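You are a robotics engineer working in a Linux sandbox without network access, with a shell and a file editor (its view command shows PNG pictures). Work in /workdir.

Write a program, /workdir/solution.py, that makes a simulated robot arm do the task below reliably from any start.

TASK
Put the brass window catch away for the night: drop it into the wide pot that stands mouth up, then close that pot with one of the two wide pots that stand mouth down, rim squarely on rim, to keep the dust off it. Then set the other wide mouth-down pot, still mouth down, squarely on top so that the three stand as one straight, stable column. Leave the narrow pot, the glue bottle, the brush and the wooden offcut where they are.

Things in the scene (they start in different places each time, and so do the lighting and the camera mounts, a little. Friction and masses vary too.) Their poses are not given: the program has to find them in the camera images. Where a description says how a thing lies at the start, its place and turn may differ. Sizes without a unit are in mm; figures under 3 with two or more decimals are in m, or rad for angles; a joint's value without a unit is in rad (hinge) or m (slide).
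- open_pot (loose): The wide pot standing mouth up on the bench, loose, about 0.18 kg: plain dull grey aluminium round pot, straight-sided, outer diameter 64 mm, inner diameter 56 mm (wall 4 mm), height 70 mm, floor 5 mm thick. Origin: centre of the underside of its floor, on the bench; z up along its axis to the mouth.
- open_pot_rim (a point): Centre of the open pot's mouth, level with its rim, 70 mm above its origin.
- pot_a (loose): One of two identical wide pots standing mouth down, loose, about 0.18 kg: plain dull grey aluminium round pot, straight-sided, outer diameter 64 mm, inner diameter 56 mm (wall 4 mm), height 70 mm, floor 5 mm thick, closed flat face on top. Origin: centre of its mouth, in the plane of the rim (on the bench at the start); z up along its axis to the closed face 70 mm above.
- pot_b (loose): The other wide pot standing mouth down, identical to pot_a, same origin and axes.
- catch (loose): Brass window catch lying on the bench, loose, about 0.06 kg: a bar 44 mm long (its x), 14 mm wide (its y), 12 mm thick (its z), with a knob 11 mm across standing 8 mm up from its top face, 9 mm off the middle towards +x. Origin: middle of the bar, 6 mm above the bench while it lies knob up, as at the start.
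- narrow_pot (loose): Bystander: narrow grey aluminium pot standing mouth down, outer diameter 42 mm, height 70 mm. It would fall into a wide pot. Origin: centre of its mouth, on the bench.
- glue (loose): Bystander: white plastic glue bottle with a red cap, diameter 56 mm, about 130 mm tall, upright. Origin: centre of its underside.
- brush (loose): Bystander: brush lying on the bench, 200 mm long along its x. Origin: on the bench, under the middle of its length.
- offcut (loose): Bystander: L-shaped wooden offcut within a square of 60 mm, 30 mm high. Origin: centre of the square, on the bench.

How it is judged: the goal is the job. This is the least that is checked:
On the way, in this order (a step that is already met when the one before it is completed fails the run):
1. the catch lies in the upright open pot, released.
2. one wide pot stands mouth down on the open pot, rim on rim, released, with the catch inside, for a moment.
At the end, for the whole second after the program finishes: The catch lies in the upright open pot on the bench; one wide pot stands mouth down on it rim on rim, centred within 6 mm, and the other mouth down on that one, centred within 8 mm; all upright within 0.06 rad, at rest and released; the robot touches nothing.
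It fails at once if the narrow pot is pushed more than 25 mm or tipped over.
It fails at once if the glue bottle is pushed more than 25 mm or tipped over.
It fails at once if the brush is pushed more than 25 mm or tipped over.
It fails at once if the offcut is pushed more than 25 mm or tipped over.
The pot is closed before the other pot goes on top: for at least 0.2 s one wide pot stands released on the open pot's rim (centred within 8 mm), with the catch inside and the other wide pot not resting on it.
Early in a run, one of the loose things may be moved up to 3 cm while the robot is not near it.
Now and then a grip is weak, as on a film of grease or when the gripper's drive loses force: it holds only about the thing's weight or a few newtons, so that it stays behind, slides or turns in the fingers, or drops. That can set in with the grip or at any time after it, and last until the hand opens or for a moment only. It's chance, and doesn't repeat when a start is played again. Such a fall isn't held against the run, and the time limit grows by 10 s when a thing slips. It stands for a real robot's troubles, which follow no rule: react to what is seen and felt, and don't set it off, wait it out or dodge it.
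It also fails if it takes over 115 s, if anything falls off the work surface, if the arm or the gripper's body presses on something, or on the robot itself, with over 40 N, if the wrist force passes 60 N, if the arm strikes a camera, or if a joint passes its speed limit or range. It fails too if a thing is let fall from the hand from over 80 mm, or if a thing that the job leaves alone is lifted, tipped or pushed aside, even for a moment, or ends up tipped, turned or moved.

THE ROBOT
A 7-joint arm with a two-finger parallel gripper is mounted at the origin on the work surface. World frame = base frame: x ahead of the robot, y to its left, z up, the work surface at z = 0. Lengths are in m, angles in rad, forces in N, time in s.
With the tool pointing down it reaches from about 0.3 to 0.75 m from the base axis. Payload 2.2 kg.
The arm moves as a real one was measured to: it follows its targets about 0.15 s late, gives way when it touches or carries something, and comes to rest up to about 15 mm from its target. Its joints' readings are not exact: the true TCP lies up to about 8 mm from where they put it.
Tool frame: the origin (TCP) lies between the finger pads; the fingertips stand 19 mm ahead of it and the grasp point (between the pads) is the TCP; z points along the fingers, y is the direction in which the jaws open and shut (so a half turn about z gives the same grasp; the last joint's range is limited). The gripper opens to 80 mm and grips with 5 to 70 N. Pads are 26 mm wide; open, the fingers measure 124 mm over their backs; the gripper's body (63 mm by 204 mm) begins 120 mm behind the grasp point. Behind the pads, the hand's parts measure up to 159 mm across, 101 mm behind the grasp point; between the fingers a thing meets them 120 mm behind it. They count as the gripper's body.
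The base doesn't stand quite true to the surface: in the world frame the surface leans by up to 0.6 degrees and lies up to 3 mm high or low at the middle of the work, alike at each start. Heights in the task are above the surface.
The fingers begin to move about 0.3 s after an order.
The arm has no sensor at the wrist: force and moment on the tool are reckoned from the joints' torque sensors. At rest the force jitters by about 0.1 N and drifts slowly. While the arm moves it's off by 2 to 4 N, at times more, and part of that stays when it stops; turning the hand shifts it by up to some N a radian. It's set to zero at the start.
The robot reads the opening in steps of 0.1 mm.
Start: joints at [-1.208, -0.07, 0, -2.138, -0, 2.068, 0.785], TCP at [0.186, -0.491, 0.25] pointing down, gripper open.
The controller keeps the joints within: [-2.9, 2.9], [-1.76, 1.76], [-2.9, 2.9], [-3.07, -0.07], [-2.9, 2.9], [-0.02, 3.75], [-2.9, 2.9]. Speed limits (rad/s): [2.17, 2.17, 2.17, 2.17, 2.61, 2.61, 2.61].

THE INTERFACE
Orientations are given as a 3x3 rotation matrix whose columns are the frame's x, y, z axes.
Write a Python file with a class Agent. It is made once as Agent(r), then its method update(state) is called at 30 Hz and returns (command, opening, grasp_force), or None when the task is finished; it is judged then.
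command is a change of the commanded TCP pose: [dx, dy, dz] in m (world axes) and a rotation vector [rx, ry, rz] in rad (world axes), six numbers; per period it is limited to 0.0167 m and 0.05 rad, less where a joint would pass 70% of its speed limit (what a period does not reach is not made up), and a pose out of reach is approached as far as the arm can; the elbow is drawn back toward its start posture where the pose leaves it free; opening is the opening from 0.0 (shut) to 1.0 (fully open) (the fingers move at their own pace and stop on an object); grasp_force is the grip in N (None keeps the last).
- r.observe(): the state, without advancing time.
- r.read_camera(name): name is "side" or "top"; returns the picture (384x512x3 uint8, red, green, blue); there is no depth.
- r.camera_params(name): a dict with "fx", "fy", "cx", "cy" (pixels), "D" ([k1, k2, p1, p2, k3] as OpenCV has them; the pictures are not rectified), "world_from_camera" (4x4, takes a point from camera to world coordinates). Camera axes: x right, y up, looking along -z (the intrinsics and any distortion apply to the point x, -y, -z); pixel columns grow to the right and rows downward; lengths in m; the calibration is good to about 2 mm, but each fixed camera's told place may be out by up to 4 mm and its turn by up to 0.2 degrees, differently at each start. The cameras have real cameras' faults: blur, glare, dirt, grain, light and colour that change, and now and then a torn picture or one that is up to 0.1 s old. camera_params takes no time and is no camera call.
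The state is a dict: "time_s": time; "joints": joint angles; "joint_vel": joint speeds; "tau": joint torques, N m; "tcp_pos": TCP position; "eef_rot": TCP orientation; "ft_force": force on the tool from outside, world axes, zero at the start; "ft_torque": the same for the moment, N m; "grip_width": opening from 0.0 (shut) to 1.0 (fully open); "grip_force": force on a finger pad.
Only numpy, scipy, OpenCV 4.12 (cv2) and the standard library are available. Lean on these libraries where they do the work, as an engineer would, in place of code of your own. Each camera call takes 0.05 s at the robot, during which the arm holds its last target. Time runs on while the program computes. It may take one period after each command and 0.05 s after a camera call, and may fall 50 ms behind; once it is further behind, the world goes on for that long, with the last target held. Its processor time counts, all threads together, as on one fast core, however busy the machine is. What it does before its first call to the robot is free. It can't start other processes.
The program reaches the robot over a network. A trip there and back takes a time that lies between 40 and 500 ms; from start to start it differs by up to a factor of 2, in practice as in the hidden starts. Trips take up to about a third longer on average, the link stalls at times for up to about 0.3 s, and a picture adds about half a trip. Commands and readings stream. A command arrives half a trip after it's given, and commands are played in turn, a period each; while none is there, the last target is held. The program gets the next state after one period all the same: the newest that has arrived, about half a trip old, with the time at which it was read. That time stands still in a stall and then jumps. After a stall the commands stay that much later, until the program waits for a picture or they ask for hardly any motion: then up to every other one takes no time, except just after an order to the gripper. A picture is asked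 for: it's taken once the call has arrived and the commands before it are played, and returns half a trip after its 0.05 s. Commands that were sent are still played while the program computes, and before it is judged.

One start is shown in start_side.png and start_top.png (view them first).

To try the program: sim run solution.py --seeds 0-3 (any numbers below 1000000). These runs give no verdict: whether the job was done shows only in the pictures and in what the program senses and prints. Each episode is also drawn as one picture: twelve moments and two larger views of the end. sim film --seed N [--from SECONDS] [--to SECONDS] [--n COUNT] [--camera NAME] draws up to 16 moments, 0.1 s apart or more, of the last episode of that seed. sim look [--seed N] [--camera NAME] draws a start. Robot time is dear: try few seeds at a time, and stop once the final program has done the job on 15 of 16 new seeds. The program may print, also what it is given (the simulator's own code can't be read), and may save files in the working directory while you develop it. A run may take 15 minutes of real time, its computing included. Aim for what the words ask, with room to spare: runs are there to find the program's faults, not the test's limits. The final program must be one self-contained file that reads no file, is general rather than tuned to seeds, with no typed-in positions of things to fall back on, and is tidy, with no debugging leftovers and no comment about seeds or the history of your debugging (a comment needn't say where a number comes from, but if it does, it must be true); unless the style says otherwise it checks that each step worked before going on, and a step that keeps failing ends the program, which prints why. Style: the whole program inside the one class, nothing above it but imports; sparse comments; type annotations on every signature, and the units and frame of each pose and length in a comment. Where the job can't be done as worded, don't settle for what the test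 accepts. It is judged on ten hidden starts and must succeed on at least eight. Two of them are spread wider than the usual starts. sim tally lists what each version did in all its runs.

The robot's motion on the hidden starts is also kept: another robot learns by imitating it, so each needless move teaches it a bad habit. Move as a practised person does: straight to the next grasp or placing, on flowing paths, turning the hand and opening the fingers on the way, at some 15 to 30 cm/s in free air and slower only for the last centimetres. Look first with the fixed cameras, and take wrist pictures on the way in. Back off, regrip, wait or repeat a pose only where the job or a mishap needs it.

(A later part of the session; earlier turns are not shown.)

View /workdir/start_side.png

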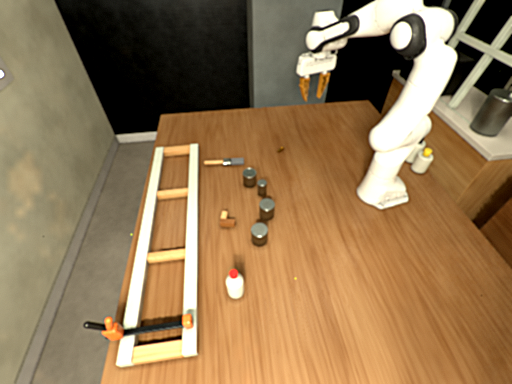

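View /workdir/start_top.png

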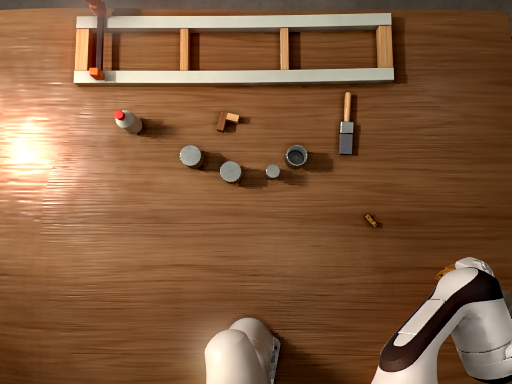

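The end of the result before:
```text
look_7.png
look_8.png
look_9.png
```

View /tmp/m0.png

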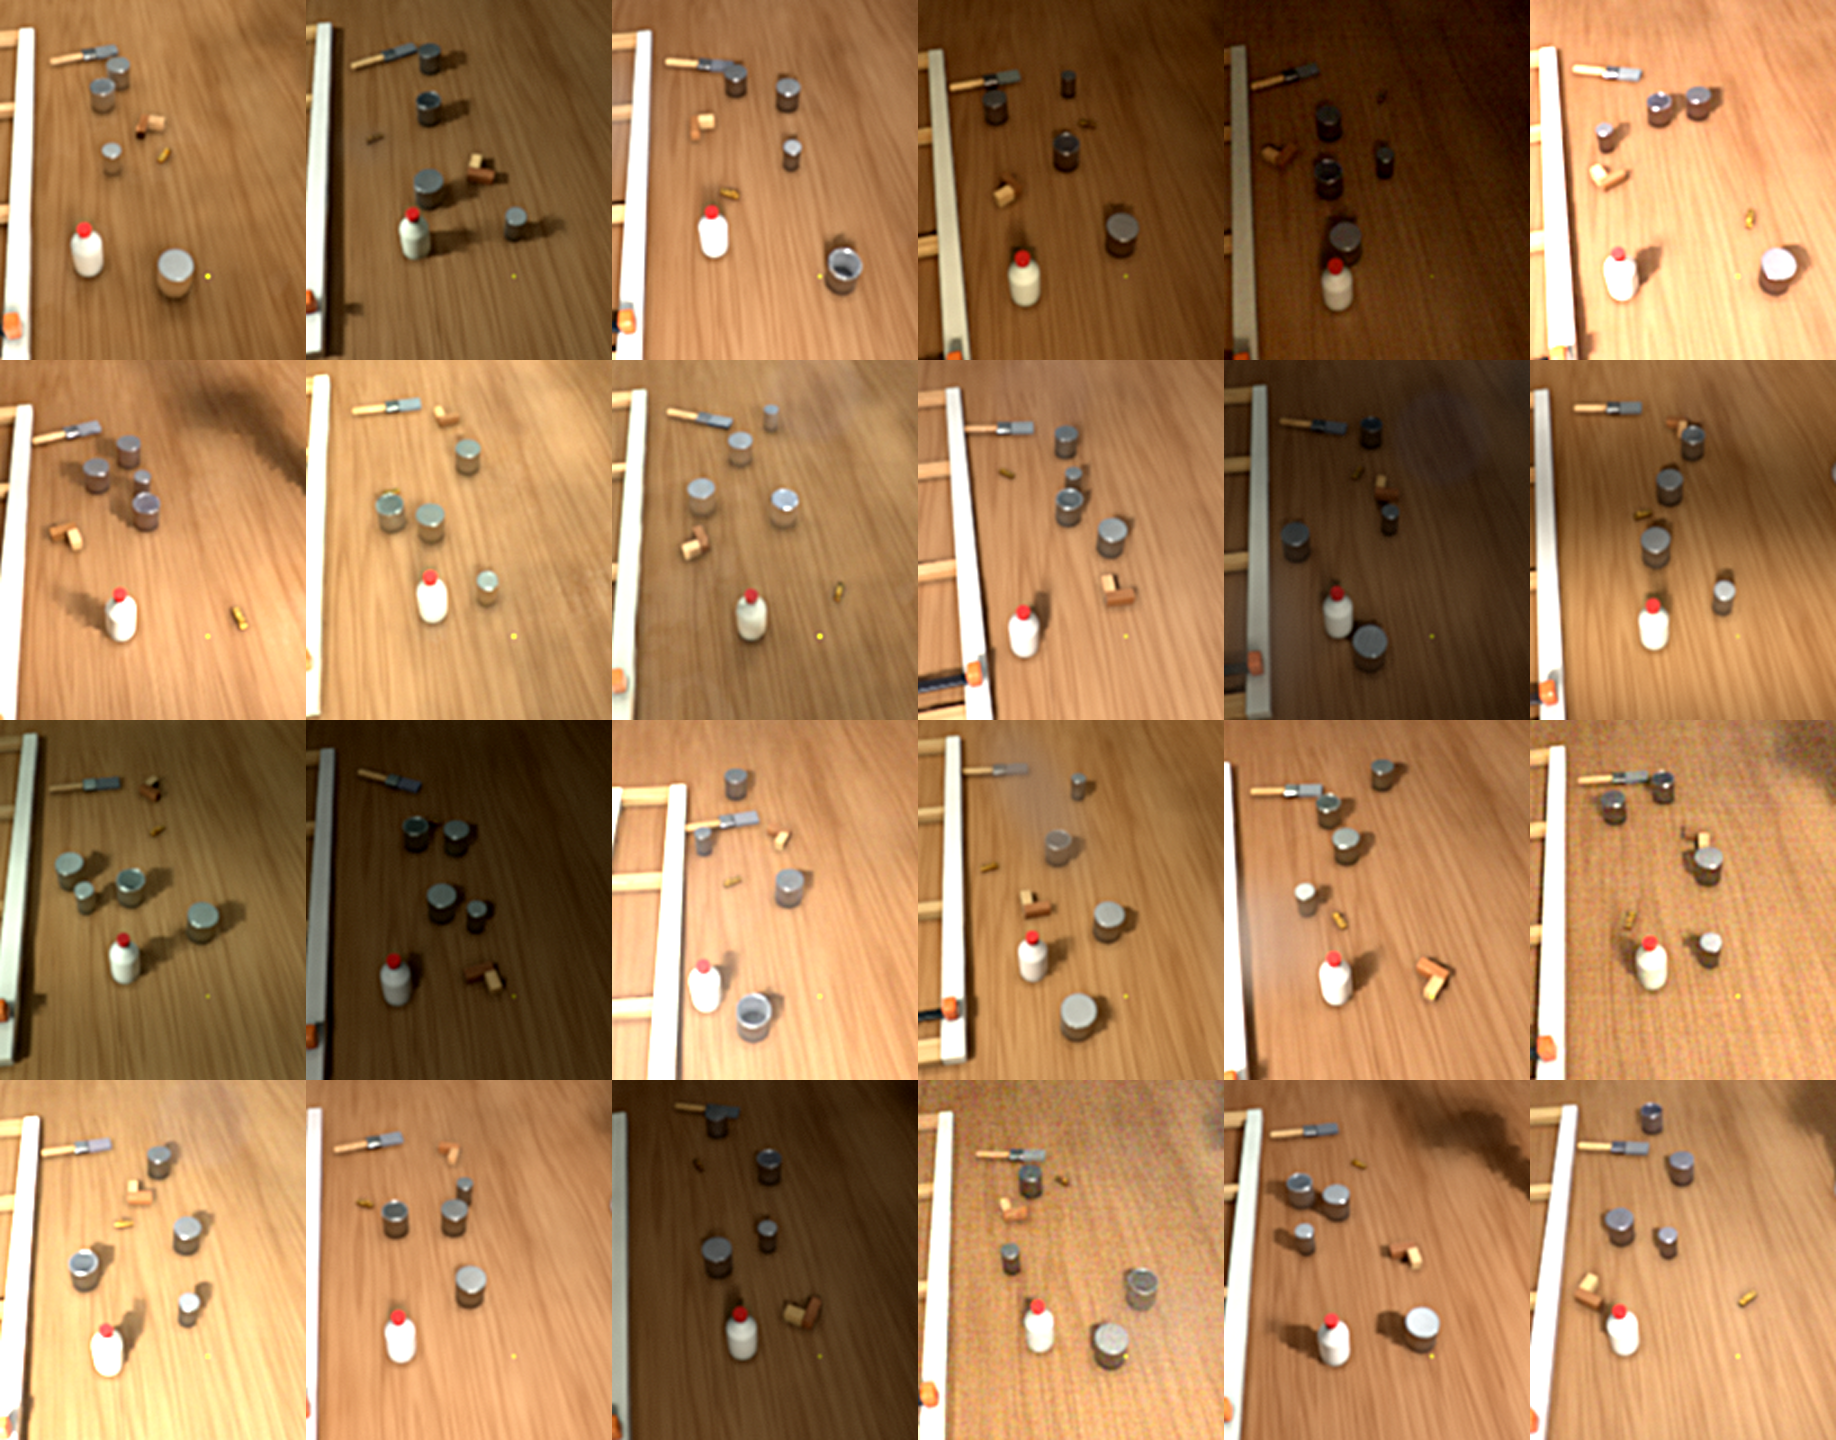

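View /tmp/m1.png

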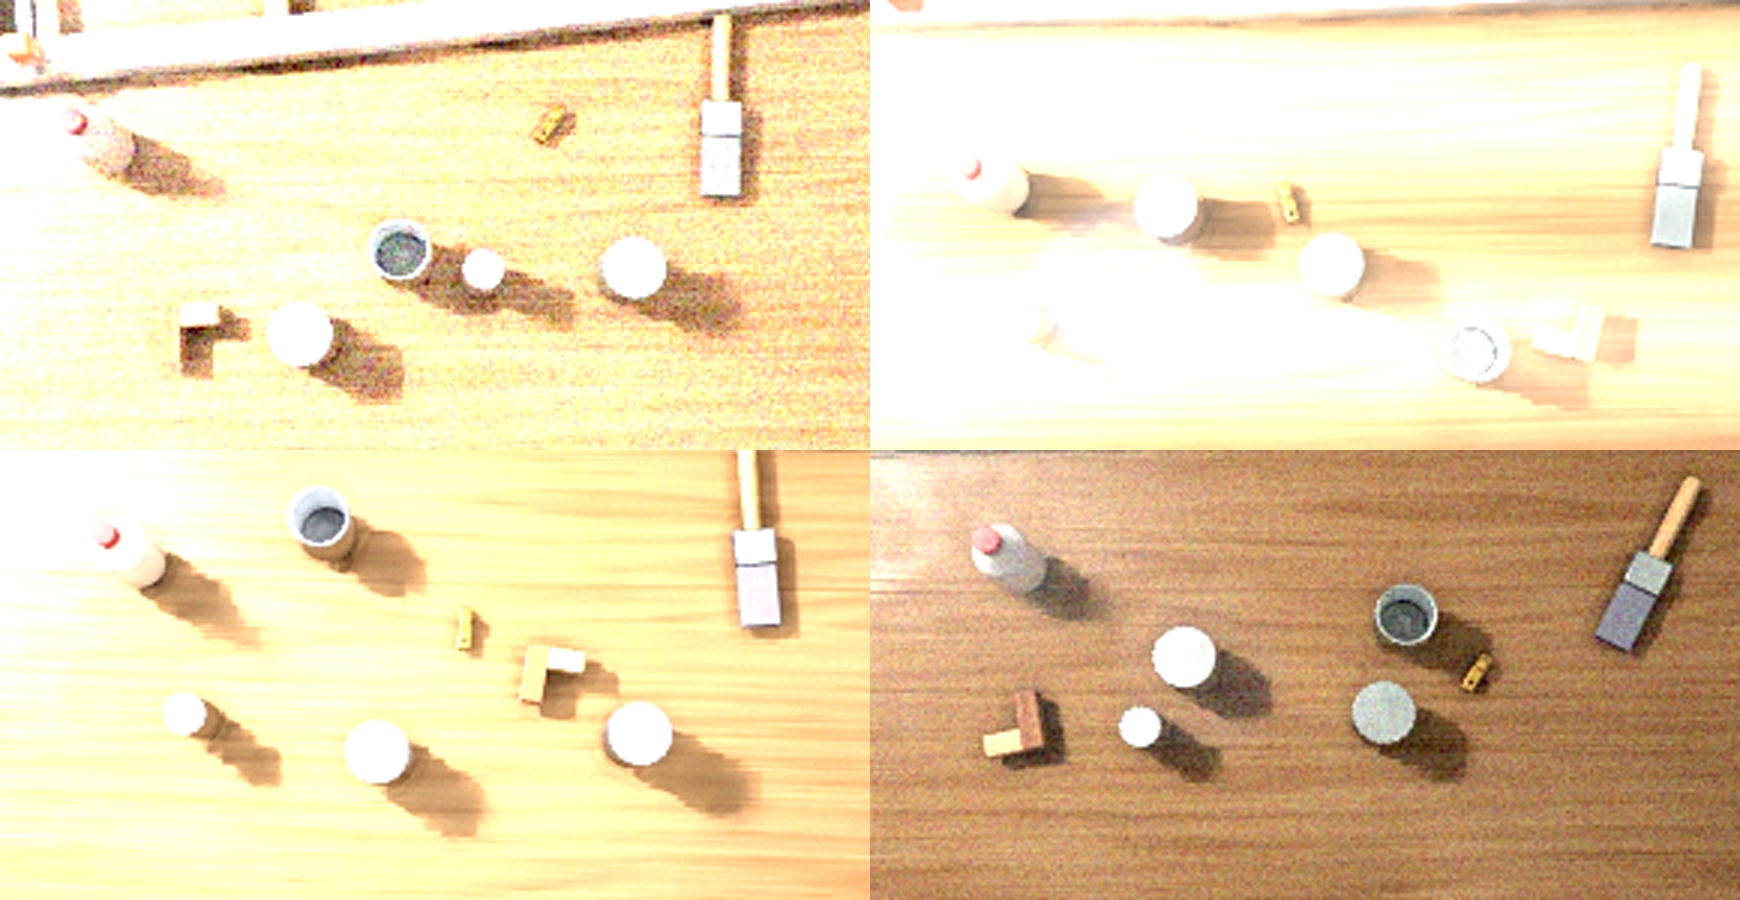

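```bash
cd /workdir; cat > probe1.py <<'E'
import numpy as np, pickle, cv2
from scipy.spatial.transform import Rotation as Ro
def ori(yaw,tilt): return Ro.from_euler('z',yaw)*Ro.from_euler('y',-tilt)*Ro.from_euler('x',np.pi)
class Agent:
    def __init__(s,r):
        s.r=r; s.st=r.observe(); s.p=s.st['tcp_pos'].copy(); s.R=Ro.from_matrix(s.st['eef_rot']); s.o=1.
        s.log=[]; s.pics=[]; s.cams={n:r.camera_params(n) for n in ('top','side')}; s.g=s.run()
    def snap(s,tag):
        s.pics.append(dict(tag=tag,top=s.r.read_camera('top'),side=s.r.read_camera('side'),st=s.r.observe()))
    def move(s,p,R,T):
        p0,R0=s.p.copy(),s.R; w=(R*R0.inv()).as_rotvec(); n=int(T*30); a0=0
        for i in range(1,n+1):
            u=i/n; a=u**3*(10-15*u+6*u*u); d=(np.array(p)-p0)*(a-a0); s.p=s.p+d; s.R=Ro.from_rotvec(w*a)*R0
            yield np.r_[d,w*(a-a0)]; a0=a
    def wait(s,T):
        for i in range(int(T*30)): yield np.zeros(6)
    def run(s):
        s.snap('start')
        for p,y,t,T,o in [((.5,-.15,.2),-np.pi/2,0,2.2,1),((.52,.05,.13),-np.pi/2,0,1.3,.17),((.52,.05,.13),-np.pi/2,-.5,1,.8),((.55,-.1,.14),0,.5,2,1),((.38,-.1,.05),0,0,1.5,.5)]:
            s.o=o
            yield from s.move(p,ori(y,t),T); yield from s.wait(1.); s.snap(str(p))
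        for d in [(.002,0,0),(.002,0,0),(.002,0,0),(-.003,0,0),(-.003,0,0),(0,.002,0),(0,.002,0),(0,.002,0),(0,-.003,0),(0,-.003,0)]:
            yield from s.move(s.p+d,s.R,.2); yield from s.wait(.5)
        f0=s.st['ft_force'][2]
        while s.st['ft_force'][2]-f0<12 and s.p[2]>-.02:
            s.p=s.p+[0,0,-.0008]; yield np.array([0,0,-.0008,0,0,0])
        yield from s.wait(.6); s.snap('touch')
        yield from s.move(s.p+[0,0,.08],s.R,.8)
        s.o=1
        yield from s.move((.38,.25,.1),ori(np.pi/2,0),2); yield from s.wait(1.); s.snap('near')
        yield from s.move((.5,.45,.45),ori(np.pi/2,.6),2.2); yield from s.wait(.8); s.snap('close')
        s.o=.17
        yield from s.wait(1.5); s.snap('close')
        pickle.dump((s.log,s.pics,s.cams),open('data/probe1.pkl','wb'))
    def update(s,st):
        s.st=st
        c=next(s.g,None)
        s.log.append((st,s.p.copy(),s.R.as_matrix(),s.o))
        return None if c is None else (c,s.o,20)
E
sim run probe1.py --seeds 0
python3 - <<'E'
import pickle,numpy as np,cv2
from scipy.spatial.transform import Rotation as Ro
np.set_printoptions(precision=1,suppress=True,linewidth=200)
log,pics,cams=pickle.load(open('data/probe1.pkl','rb'))
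for i,(st,p,R,o) in enumerate(log):
    if i%6==0: print(i,'%.2f'%st['time_s'],p*1e3,(st['tcp_pos']-p)*1e3,Ro.from_matrix(st['eef_rot']@R.T).as_rotvec()*1e3,st['ft_force'],o,'%.2f'%st['grip_width'])
for c in ('top','side'):
    im=[p[c][...,::-1] for p in pics][1:]
    cv2.imwrite(f'/tmp/{c}.png',np.vstack([np.hstack(im[i*3:i*3+3]) for i in range(3)]))
E
```

View /tmp/top.png

View /tmp/side.png

```text
seed 0: ran (39.18 s)
  peaks (forces smoothed over 0.04 s; joint_speed as a share of its limit): {'wrist_N': 14.53, 'joint_speed': 0.6}
seed 0 drawn, picture: /workdir/pics/film_2_0.png
1 run
0 0.00 [ 186.3 -490.8  248.4] [-0. -0.  0.] [0. 0. 0.] [0. 0. 0.] 1 1.00
6 0.79 [ 189.5 -487.4  247.9] [-3.2 -3.4  0.5] [0.  0.  3.7] [ 0.  -0.2 -0.1] 1 1.00
12 0.99 [ 203.8 -471.9  245.7] [-17.4 -19.    2.7] [ 0.2  0.  20.2] [ 0.1 -0.3 -0. ] 1 1.00
18 1.20 [ 232.6 -440.6  241.2] [-43.7 -48.9   6.7] [ 1.3  0.6 58.7] [-0.7  0.1 -0.3] 1 1.00
24 1.40 [ 274.6 -394.9  234.8] [-67.5 -79.7   7.7] [ 12.8   6.8 104.2] [-1.5  0.3 -0.6] 1 1.00
30 1.60 [ 325.4 -339.7  226.9] [-85.2 -99.6  10.7] [ 24.5  17.8 137.2] [-0.8 -0.1 -1.2] 1 1.00
36 1.80 [ 378.5 -282.1  218.7] [ -96.1 -108.1   14.2] [ 28.5  24.  157.3] [-1.  -1.8 -0.3] 1 1.00
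42 2.00 [ 427.  -229.3  211.3] [ -92.9 -101.8   13.9] [ 22.4  26.4 160.1] [-1.2  0.1 -1.4] 1 1.00
48 2.20 [ 465.  -188.1  205.4] [-80.7 -83.3  13.1] [  9.6  26.  144.6] [-1.1  1.1 -1.1] 1 1.00
54 2.39 [ 488.9 -162.1  201.7] [-64.8 -58.   10.9] [ -5.7  19.1 115.9] [-0.1 -0.1 -0.8] 1 1.00
60 2.60 [ 498.8 -151.3  200.2] [-38.5 -25.7   6.5] [ 0.2  7.1 72.7] [ 0.6 -0.2 -1.3] 1 1.00
66 2.80 [ 500. -150.  200.] [-16.9  -4.7   2.5] [ 7.9  6.8 39.4] [ 1.  -0.9 -0.8] 1 1.00
72 3.00 [ 500. -150.  200.] [-6.6  3.9 -0.4] [10.5  9.  23.7] [ 1.   0.1 -1.1] 1 1.00
78 3.19 [ 500. -150.  200.] [-5.4  2.9 -0.5] [10.9  8.6 18.5] [ 1.  -0.9 -0.7] 1 1.00
84 3.40 [ 500. -150.  200.] [-5.4  2.7 -0.3] [11.1  8.1 17.7] [ 0.4 -0.5 -0. ] 1 1.00
90 3.60 [ 500. -150.  200.] [-5.3  3.  -0.2] [11.   7.9 17.8] [-0.2  0.1 -0.2] 1 1.00
96 3.79 [ 500. -150.  200.] [-5.3  2.8 -0. ] [11.   7.6 17.8] [-0.  -0.1 -0.6] 0.17 1.00
102 4.69 [ 500.9 -141.3  197. ] [-6.1 -5.7  3.1] [11.1  7.4 17.8] [ 0.3  0.  -0.6] 0.17 1.00
108 4.89 [ 504.2 -108.   185.3] [ -9.3 -38.8  14.7] [11.2  7.5 17.8] [ 0.2 -0.1 -0.7] 0.17 1.00
114 5.09 [509.5 -54.8 166.7] [-12.3 -81.1  30.8] [13.9 12.  18.7] [ 0.2 -1.8 -0.5] 0.17 0.91
120 5.29 [515.    0.1 147.4] [-13.5 -98.1  37.4] [18.1 23.  21.1] [ 1.3 -1.3  0.1] 0.17 0.67
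126 5.49 [518.8  37.6 134.3] [-13.  -77.2  30.6] [17.1 26.2 23.9] [ 1.  -1.4 -0.3] 0.17 0.42
132 5.68 [520.   49.8 130.1] [-11.  -37.8  17.4] [11.8 25.4 24.2] [ 0.1 -0.9 -1.3] 0.17 0.20
138 5.89 [520.  50. 130.] [-8.9 -5.5  3.7] [ 8.4 24.1 21.4] [ 1.4 -0.6 -1. ] 0.17 0.17
144 6.09 [520.  50. 130.] [-8.3  2.9 -0.6] [ 7.5 22.6 18.8] [ 0.8  0.8 -1.7] 0.17 0.17
150 6.28 [520.  50. 130.] [-7.3  0.3 -0.3] [ 6.1 21.5 14.2] [ 1.  -0.2 -1.2] 0.17 0.17
156 6.49 [520.  50. 130.] [-7.3  0.4 -0.4] [ 4.4 21.6 15. ] [ 0.8  0.2 -0.3] 0.17 0.17
162 6.68 [520.  50. 130.] [-7.3  0.2 -0.5] [ 3.  21.6 15.3] [ 0.7  0.6 -0.5] 0.17 0.17
168 7.58 [520.  50. 130.] [-7.  -0.3 -0.7] [-9.9 21.4 15.5] [ 0.8  0.7 -0.9] 0.8 0.17
174 7.78 [520.  50. 130.] [-7.  -0.4 -0.7] [-105.3   20.6   16.5] [ 0.8  0.9 -0.9] 0.8 0.17
180 7.98 [520.  50. 130.] [-6.6 -2.1 -0.7] [-278.9   19.7   10.8] [ 0.6  0.3 -0.1] 0.8 0.17
186 8.18 [520.  50. 130.] [-5.5 -2.1 -0.1] [-348.7   24.2   -2.4] [ 0.8  0.5 -0. ] 0.8 0.38
192 8.38 [520.  50. 130.] [-0.7 -8.1 -0.6] [-244.8    5.8  -11.6] [0.3 0.5 1.4] 0.8 0.62
198 8.57 [520.  50. 130.] [ -3.9 -11.4  -5.7] [-108.4    2.4  -15.6] [ 0.5 -1.5  0.2] 0.8 0.79
204 8.78 [520.  50. 130.] [-2.2 -6.9 -5.1] [-43.    0.4 -14.2] [ 1.3 -1.   1.2] 0.8 0.80
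210 8.97 [520.  50. 130.] [-1.2 -5.1 -3.7] [-35.3   0.5 -14. ] [ 0.5 -1.5  1.2] 0.8 0.80
216 9.18 [520.  50. 130.] [-1.3 -4.9 -3.6] [-34.4   0.7 -14. ] [-0.  -1.5  1.2] 0.8 0.80
222 9.38 [520.  50. 130.] [-1.3 -4.8 -3.6] [-34.1   0.6 -14. ] [ 0.3 -1.3  1.1] 0.8 0.80
228 10.28 [520.1  49.6 130. ] [-1.4 -4.3 -3.5] [-31.2   2.6 -17.9] [ 0.3 -2.   1.6] 1 0.80
234 10.47 [521.1  44.7 130.4] [-2.4  0.6 -3.9] [ -5.5  27.2 -65.2] [ 0.4 -1.9  1.6] 1 0.80
240 10.68 [523.7  31.7 131.2] [-4.8 13.5 -4.6] [  62.1   89.3 -184.6] [ 0.6 -1.6  1.4] 1 0.80
246 10.88 [527.8  10.8 132.6] [-6.9 33.  -4.5] [ 167.2  173.9 -343.6] [-0.4  0.2  0.5] 1 0.98
252 11.07 [533.1 -15.7 134.4] [-10.8  48.6  -5.7] [ 253.1  265.  -475.3] [-0.6  0.7 -0.2] 1 1.00
258 11.28 [538.7 -43.5 136.2] [-8.1 55.7 -5.6] [ 297.8  309.8 -551.2] [-1.1  0.4  0.1] 1 1.00
264 11.47 [543.7 -68.5 137.9] [-6.6 54.  -7.1] [ 304.5  312.4 -561.3] [-1.1  1.6 -0.5] 1 1.00
270 11.68 [547.4 -87.  139.1] [-5.4 43.2 -7.7] [ 275.2  275.3 -501.2] [-2.5 -0.2 -0.1] 1 1.00
276 11.88 [549.4 -97.1 139.8] [-3.6 27.6 -7.8] [ 203.1  199.7 -364.7] [-2.3 -0.2  0.1] 1 1.00
282 12.07 [550.  -99.9 140. ] [-2.3 11.7 -7.2] [ 118.5  120.8 -213. ] [-3.3 -0.9 -1.7] 1 1.00
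288 12.28 [ 550. -100.  140.] [-0.4  1.8 -5.3] [ 59.6  62.4 -97.5] [-5.6  0.1 -1.8] 1 1.00
294 12.47 [ 550. -100.  140.] [ 0.9  0.9 -3.8] [ 40.2  44.8 -57.3] [-3.9 -0.9 -2.3] 1 1.00
300 12.68 [ 550. -100.  140.] [ 1.3  1.2 -3.5] [ 36.7  42.9 -50.4] [-3.6 -0.8 -2.3] 1 1.00
306 12.88 [ 550. -100.  140.] [ 1.3  1.  -3.5] [ 36.3  42.9 -49.8] [-3.3 -0.6 -2.1] 1 1.00
312 13.07 [ 550. -100.  140.] [ 1.3  1.1 -3.5] [ 36.2  42.9 -49.7] [-3.  -0.7 -2. ] 1 1.00
318 13.97 [ 549.  -100.   139.4] [ 2.3  1.1 -3. ] [ 36.1  39.8 -49.8] [-3.4 -0.9 -1.9] 0.5 1.00
324 14.17 [ 537.  -100.   133.1] [14.3  1.1  3.3] [ 35.2   4.7 -50.4] [-3.4 -0.8 -1.8] 0.5 1.00
330 14.37 [ 508.5 -100.   118.1] [41.8  0.9 17.6] [ 33.2 -77.3 -52.4] [-3.5 -1.  -1.6] 0.5 1.00
336 14.57 [ 468.5 -100.    96.9] [72.2 -1.5 30.9] [  15.3 -172.7  -40.1] [-2.7 -1.5 -0.9] 0.5 0.79
342 14.78 [ 427.6 -100.    75.2] [86.6  0.3 35.2] [   7.6 -217.7  -36.3] [-2.9 -0.9 -1.3] 0.5 0.55
348 14.97 [ 396.6 -100.    58.8] [77.6  0.7 31.1] [   9.3 -195.5  -36.8] [-4.2 -2.  -0.6] 0.5 0.50
354 15.18 [ 382. -100.   51.] [48.3  1.6 17.3] [  10.  -115.2  -37.5] [-3.7 -1.3 -0.2] 0.5 0.50
360 15.38 [ 380. -100.   50.] [20.   2.4  4.4] [  9.4 -36.3 -37.9] [-4.6 -2.5 -0.9] 0.5 0.50
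366 15.57 [ 380. -100.   50.] [ 7.4  2.5 -0.6] [  8.2  -0.7 -38.1] [-3.6 -2.1 -0.6] 0.5 0.50
372 15.77 [ 380. -100.   50.] [ 5.7  2.5 -1.1] [  7.6   5.  -37.9] [-2.5 -0.7 -0.5] 0.5 0.50
378 15.97 [ 380. -100.   50.] [ 5.7  2.5 -1.1] [  7.4   5.1 -37.8] [-2.8 -0.4 -0.6] 0.5 0.50
384 16.17 [ 380. -100.   50.] [ 5.7  2.4 -1.1] [  7.4   5.1 -37.8] [-2.9 -0.4 -0.6] 0.5 0.50
390 16.37 [ 380.1 -100.    50. ] [ 5.6  2.4 -1.1] [  7.4   5.1 -37.9] [-3.3 -0.5 -0.3] 0.5 0.50
396 17.27 [ 382. -100.   50.] [ 3.7  2.3 -1.1] [  7.3   5.1 -37.9] [-3.2 -0.4 -0.7] 0.5 0.50
402 17.46 [ 382. -100.   50.] [ 3.7  2.3 -1.1] [  7.3   5.2 -37.9] [-3.3 -0.6 -0.7] 0.5 0.50
408 17.67 [ 382. -100.   50.] [ 3.7  2.3 -1.1] [  7.2   5.2 -38.2] [-3.5 -0.8 -1.1] 0.5 0.50
414 17.86 [ 383.6 -100.    50. ] [ 2.1  2.3 -1.1] [  7.1   5.2 -38.2] [-3.6 -0.6 -1.1] 0.5 0.50
420 18.06 [ 384. -100.   50.] [ 1.6  2.3 -1.1] [  7.1   5.2 -38.2] [-3.5 -0.7 -1.1] 0.5 0.50
426 18.26 [ 384. -100.   50.] [ 1.7  2.2 -1.1] [  7.    5.2 -38.4] [-3.7 -0.8 -1.1] 0.5 0.50
432 18.47 [ 384.1 -100.    50. ] [ 1.6  2.2 -1.1] [  6.9   5.1 -38.5] [-3.5 -1.3 -1.1] 0.5 0.50
438 18.67 [ 386. -100.   50.] [-0.3  2.2 -1.1] [  6.9   5.1 -38.5] [-3.6 -1.2 -1. ] 0.5 0.50
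444 18.86 [ 386. -100.   50.] [-0.1  2.2 -0.9] [  6.8   4.8 -38.6] [-3.6 -1.6 -1. ] 0.5 0.50
450 19.06 [ 386. -100.   50.] [1.6 1.7 0. ] [  6.    1.9 -38.8] [-3.5 -2.2 -0.8] 0.5 0.50
456 19.26 [ 383.6 -100.    50. ] [4.1 1.7 0.1] [  6.    1.9 -38.8] [-3.8 -1.8 -0.8] 0.5 0.50
462 19.47 [ 383. -100.   50.] [4.7 1.7 0.1] [  6.    1.9 -38.9] [-3.9 -1.9 -0.9] 0.5 0.50
468 19.67 [ 383. -100.   50.] [4.5 1.7 0. ] [  6.1   2.5 -38.9] [-4.1 -1.2 -0.3] 0.5 0.50
474 19.87 [ 382.9 -100.    50. ] [ 4.5  1.8 -0. ] [  6.2   3.  -38.9] [-4.1 -1.6 -0.1] 0.5 0.50
480 20.07 [ 380. -100.   50.] [ 7.4  1.8 -0. ] [  6.2   3.  -38.9] [-4.  -1.5 -0.1] 0.5 0.50
486 20.26 [ 380. -100.   50.] [ 7.2  1.8 -0.1] [  6.4   3.6 -38.9] [-4.  -1.6 -0.5] 0.5 0.50
492 20.46 [ 380. -100.   50.] [ 5.7  1.7 -0.8] [  7.    6.3 -39.9] [-3.6 -1.9 -0.7] 0.5 0.50
498 20.67 [380.  -98.4  50. ] [ 5.6  0.1 -0.9] [  7.    6.5 -40. ] [-2.9 -1.8 -0.8] 0.5 0.50
504 20.87 [380. -98.  50.] [ 5.6 -0.3 -0.9] [  7.    6.5 -40. ] [-3.1 -1.8 -0.6] 0.5 0.50
510 21.07 [380. -98.  50.] [ 5.4 -0.3 -1. ] [  7.    6.8 -39.7] [-3.4 -1.9 -0.4] 0.5 0.50
516 21.27 [380.  -97.9  50. ] [ 5.2 -0.3 -1.1] [  6.9   7.1 -39.6] [-3.6 -1.6 -0.1] 0.5 0.50
522 21.46 [380. -96.  50.] [ 5.2 -2.2 -1.1] [  6.9   7.1 -39.6] [-3.6 -1.5 -0.2] 0.5 0.50
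528 21.66 [380. -96.  50.] [ 5.2 -2.2 -1.1] [  6.9   7.2 -39.8] [-3.6 -1.3 -0.5] 0.5 0.50
534 21.86 [380. -96.  50.] [ 4.9 -1.7 -1.3] [  6.8   7.9 -40.5] [-3.7 -1.2 -0. ] 0.5 0.50
540 22.07 [380.  -94.4  50. ] [ 4.9 -3.2 -1.3] [  6.8   7.9 -40.5] [-3.8 -1.2  0.3] 0.5 0.50
546 22.27 [380. -94.  50.] [ 4.9 -3.6 -1.3] [  6.8   7.9 -40.6] [-3.9 -1.1  0.2] 0.5 0.50
552 22.47 [380. -94.  50.] [ 4.9 -2.4 -1.5] [  6.8   8.4 -40.6] [-4.1 -1.1 -0.1] 0.5 0.50
558 22.67 [380.  -94.1  50. ] [ 5.  -1.4 -1.6] [  6.9   8.7 -40.4] [-4.2 -2.1 -0.6] 0.5 0.50
564 22.86 [380. -97.  50.] [ 5.   1.5 -1.6] [  6.9   8.7 -40.4] [-4.  -1.7 -0.5] 0.5 0.50
570 23.06 [380. -97.  50.] [ 5.   1.5 -1.6] [  6.9   8.7 -40.4] [-4.1 -1.9 -0.4] 0.5 0.50
576 23.27 [380. -97.  50.] [ 5.   1.5 -1.6] [  6.9   8.7 -40.4] [-4.1 -1.9 -0.6] 0.5 0.50
582 23.46 [380.  -99.4  50. ] [ 5.   3.9 -1.6] [  6.9   8.7 -40.4] [-4.1 -1.8 -0.4] 0.5 0.50
588 23.67 [ 380. -100.   50.] [ 5.   4.5 -1.6] [  6.9   8.7 -40.4] [-4.2 -1.9 -0.5] 0.5 0.50
594 23.87 [ 380. -100.   50.] [ 4.6  3.1 -1.6] [  6.9   8.7 -43.7] [-4.6 -1.9 -0.7] 0.5 0.50
600 24.06 [ 380.  -100.    49.2] [ 4.4  2.2 -0.8] [  6.8   8.7 -45.6] [-4.5 -1.  -1.7] 0.5 0.50
606 24.26 [ 380.  -100.    44.4] [4.4 2.2 4. ] [  6.8   8.7 -45.6] [-4.2 -1.  -1.5] 0.5 0.50
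612 24.46 [ 380.  -100.    39.6] [4.4 2.2 8.8] [  6.8   8.7 -45.6] [-4.3 -1.2 -1.4] 0.5 0.50
618 24.66 [ 380.  -100.    34.8] [ 2.6  2.7 11.4] [  8.   14.3 -45.5] [-4.9 -0.9  0.7] 0.5 0.50
624 24.87 [ 380. -100.   30.] [-1.1  3.6 11.1] [ 10.9  27.  -45.4] [-4.8 -1.4 -0.2] 0.5 0.50
630 25.07 [ 380.  -100.    25.2] [-3.6  4.2 11.5] [ 12.8  35.9 -45.2] [-4.4 -1.6 -0.3] 0.5 0.50
636 25.26 [ 380.  -100.    20.4] [-3.8  4.2 12.1] [ 12.7  36.5 -45.1] [-4.8 -1.8  0.1] 0.5 0.50
642 25.47 [ 380.  -100.    15.6] [-4.   4.2 11.7] [ 12.5  36.6 -45. ] [-4.6 -1.5  0.4] 0.5 0.50
648 25.66 [ 380.  -100.    10.8] [-4.1  4.2 11.9] [ 12.3  36.5 -44.9] [-4.3 -1.3  0.7] 0.5 0.50
654 25.87 [ 380.  -100.     6.8] [-4.1  4.1 12.1] [ 11.9  35.7 -44.7] [-7.9 -0.  10.5] 0.5 0.50
660 26.06 [ 380.  -100.     6.8] [-4.1  4.1 12. ] [ 11.9  35.7 -44.6] [-7.6 -0.3 11.1] 0.5 0.50
666 26.26 [ 380.  -100.     6.8] [-4.1  4.1 11.8] [ 11.8  35.7 -44.5] [-8.5 -0.3 14.4] 0.5 0.50
672 26.46 [ 380.  -100.     6.9] [-4.1  4.1 11.8] [ 11.8  35.7 -44.5] [-8.6 -0.4 14.4] 0.5 0.50
678 27.43 [ 380. -100.   19.] [-4.1  4.1 -0.4] [ 11.8  35.7 -44.5] [-8.5 -0.5 14.3] 0.5 0.50
684 27.63 [ 380. -100.   53.] [ -4.1   4.1 -34.4] [ 11.8  35.7 -44.5] [-8.6 -0.4 14.3] 0.5 0.50
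690 27.82 [ 380.  -100.    81.6] [ -2.3   3.7 -61.1] [ 10.6  30.7 -44.5] [-5.8 -0.8 -2. ] 0.5 0.50
696 28.02 [ 380.  -100.    86.8] [  8.7   1.  -44.3] [  6.3  10.2 -44.4] [-3.7 -1.8 -1.4] 1 0.50
702 28.23 [380.  -95.4  87. ] [10.1 -3.7 -7.4] [  5.9   4.7 -64.6] [-4.5 -1.5 -0.2] 1 0.50
708 28.43 [380.  -75.   87.7] [  6.7 -23.1   0.7] [   6.     5.5 -156. ] [-4.  -1.9 -0.7] 1 0.50
714 28.62 [380.  -35.   89.3] [  3.9 -60.9  -3. ] [   4.3   12.1 -329.1] [-3.8 -2.5 -0.5] 1 0.57
720 28.83 [380.   21.3  91.4] [  6.1 -94.1  -6.8] [  -2.2   17.3 -504.8] [-5.  -3.3 -1. ] 1 0.82
726 29.03 [380.   85.9  93.8] [   7.8 -115.5   -9.5] [ -12.5   16.5 -620. ] [-6.1 -4.3 -0.7] 1 0.99
732 29.23 [380.  148.8  96.2] [   7.7 -119.9   -8.5] [ -21.4    3.6 -652.9] [-4.3 -5.4 -1. ] 1 1.00
738 29.43 [380.  200.4  98.1] [   2.7 -106.    -6.5] [ -21.4  -11.8 -599. ] [-4.1 -4.7 -0. ] 1 1.00
744 29.62 [380.  233.9  99.4] [  0.4 -80.2   0.4] [ -14.1  -29.4 -482.6] [-4.8 -5.5 -1.1] 1 1.00
750 29.82 [380.  248.2  99.9] [ -1.2 -42.8   2.4] [  -4.9  -28.7 -316.9] [-3.8 -6.1  0.7] 1 1.00
756 30.02 [380. 250. 100.] [ -1.1 -11.2   1.2] [   0.2  -20.5 -170.1] [-3.4 -7.5 -0.1] 1 1.00
762 30.15 [380. 250. 100.] [-0.5 -0.8  0.2] [  -0.6  -17.3 -114.6] [-3.5 -6.5 -0.5] 1 1.00
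768 30.43 [380. 250. 100.] [-0.   3.5 -0.7] [ -3.7 -14.3 -76.9] [-2.5 -7.7 -0.4] 1 1.00
774 30.62 [380. 250. 100.] [ 0.2  2.9 -0.7] [ -4.2 -14.2 -74.4] [-3.  -7.6 -0.3] 1 1.00
780 30.83 [380. 250. 100.] [ 0.1  3.1 -0.6] [ -4.1 -14.2 -73.5] [-2.9 -7.3  0.5] 1 1.00
786 31.03 [380. 250. 100.] [ 0.1  3.1 -0.6] [ -4.1 -14.2 -73. ] [-3.1 -7.6  0.4] 1 1.00
792 32.09 [381.2 252.  103.5] [-1.2  1.1 -4. ] [ -9.9 -13.7 -71.9] [-2.8 -7.6  0.3] 1 1.00
798 32.29 [386.7 261.1 119.5] [ -6.6  -8.  -19.9] [-37.1 -12.8 -72.2] [-3.1 -7.5  0.3] 1 1.00
804 32.49 [397.7 279.5 151.6] [-14.9 -24.5 -49.2] [-89.4 -14.  -71.5] [-5.1 -6.9 -1.8] 1 1.00
810 32.69 [413.8 306.3 198.5] [-20.6 -42.6 -82.1] [-153.7  -18.5  -68.2] [-3.8 -6.2 -1.1] 1 1.00
816 32.89 [433.2 338.7 255.2] [ -26.1  -56.2 -104.5] [-198.6  -18.7  -69.7] [-3.8 -7.6 -2.1] 1 1.00
822 33.10 [453.5 372.5 314.4] [ -29.5  -62.7 -110. ] [-216.9  -19.8  -72.7] [-4.9 -6.7 -1.4] 1 1.00
828 33.29 [472.1 403.4 368.5] [ -31.1  -64.6 -108.5] [-219.2  -17.9  -75.2] [-3.3 -6.4 -1.3] 1 1.00
834 33.50 [486.6 427.7 410.9] [-28.9 -57.4 -88.1] [-187.6  -16.2  -78.3] [-3.8 -5.2 -2. ] 1 1.00
840 33.69 [495.7 442.9 437.6] [-22.3 -44.3 -63.4] [-144.7  -11.   -79.2] [-3.4 -6.6 -1.5] 1 1.00
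846 33.89 [499.5 449.2 448.6] [-11.3 -26.1 -35.7] [-92.7  -2.9 -76.5] [-4.4 -7.9 -1.2] 1 1.00
852 34.09 [500. 450. 450.] [ -2.  -10.8 -12.8] [-50.6   2.8 -69.9] [-2.5 -6.3 -1.8] 1 1.00
858 34.29 [500. 450. 450.] [ 2.3 -3.4 -3.2] [-32.7   7.2 -64.5] [-3.2 -6.2 -2.1] 1 1.00
864 34.49 [500. 450. 450.] [ 3.1 -1.9 -2.5] [-30.9  10.1 -62.5] [-3.2 -7.2 -2.1] 1 1.00
870 34.69 [500. 450. 450.] [ 3.  -1.8 -2.5] [-31.   10.5 -62.1] [-3.4 -6.6 -1.1] 1 1.00
876 34.90 [500. 450. 450.] [ 3.  -1.8 -2.5] [-31.   10.5 -62. ] [-3.3 -6.9 -1.5] 0.17 1.00
882 35.79 [500. 450. 450.] [ 3.  -1.8 -2.5] [-31.   10.5 -62. ] [-3.4 -6.9 -1.6] 0.17 1.00
888 35.98 [500. 450. 450.] [ 3.  -1.8 -2.5] [-31.   10.5 -62. ] [-3.4 -6.9 -1.4] 0.17 1.00
894 36.19 [500. 450. 450.] [ 3.  -1.8 -2.5] [-31.   10.5 -62. ] [-3.3 -6.9 -1.3] 0.17 0.92
900 36.39 [500. 450. 450.] [ 3.  -1.8 -2.5] [-31.   10.5 -62. ] [-3.3 -7.  -1.4] 0.17 0.68
906 36.59 [500. 450. 450.] [ 3.  -1.8 -2.5] [-31.   10.5 -62. ] [-3.4 -6.8 -1.4] 0.17 0.43
912 36.79 [500. 450. 450.] [ 3.  -1.8 -2.5] [-31.   10.5 -62. ] [-3.4 -6.8 -1.4] 0.17 0.20
918 36.98 [500. 450. 450.] [ 3.  -1.8 -2.5] [-31.   10.5 -62. ] [-3.3 -6.8 -1.4] 0.17 0.17
```

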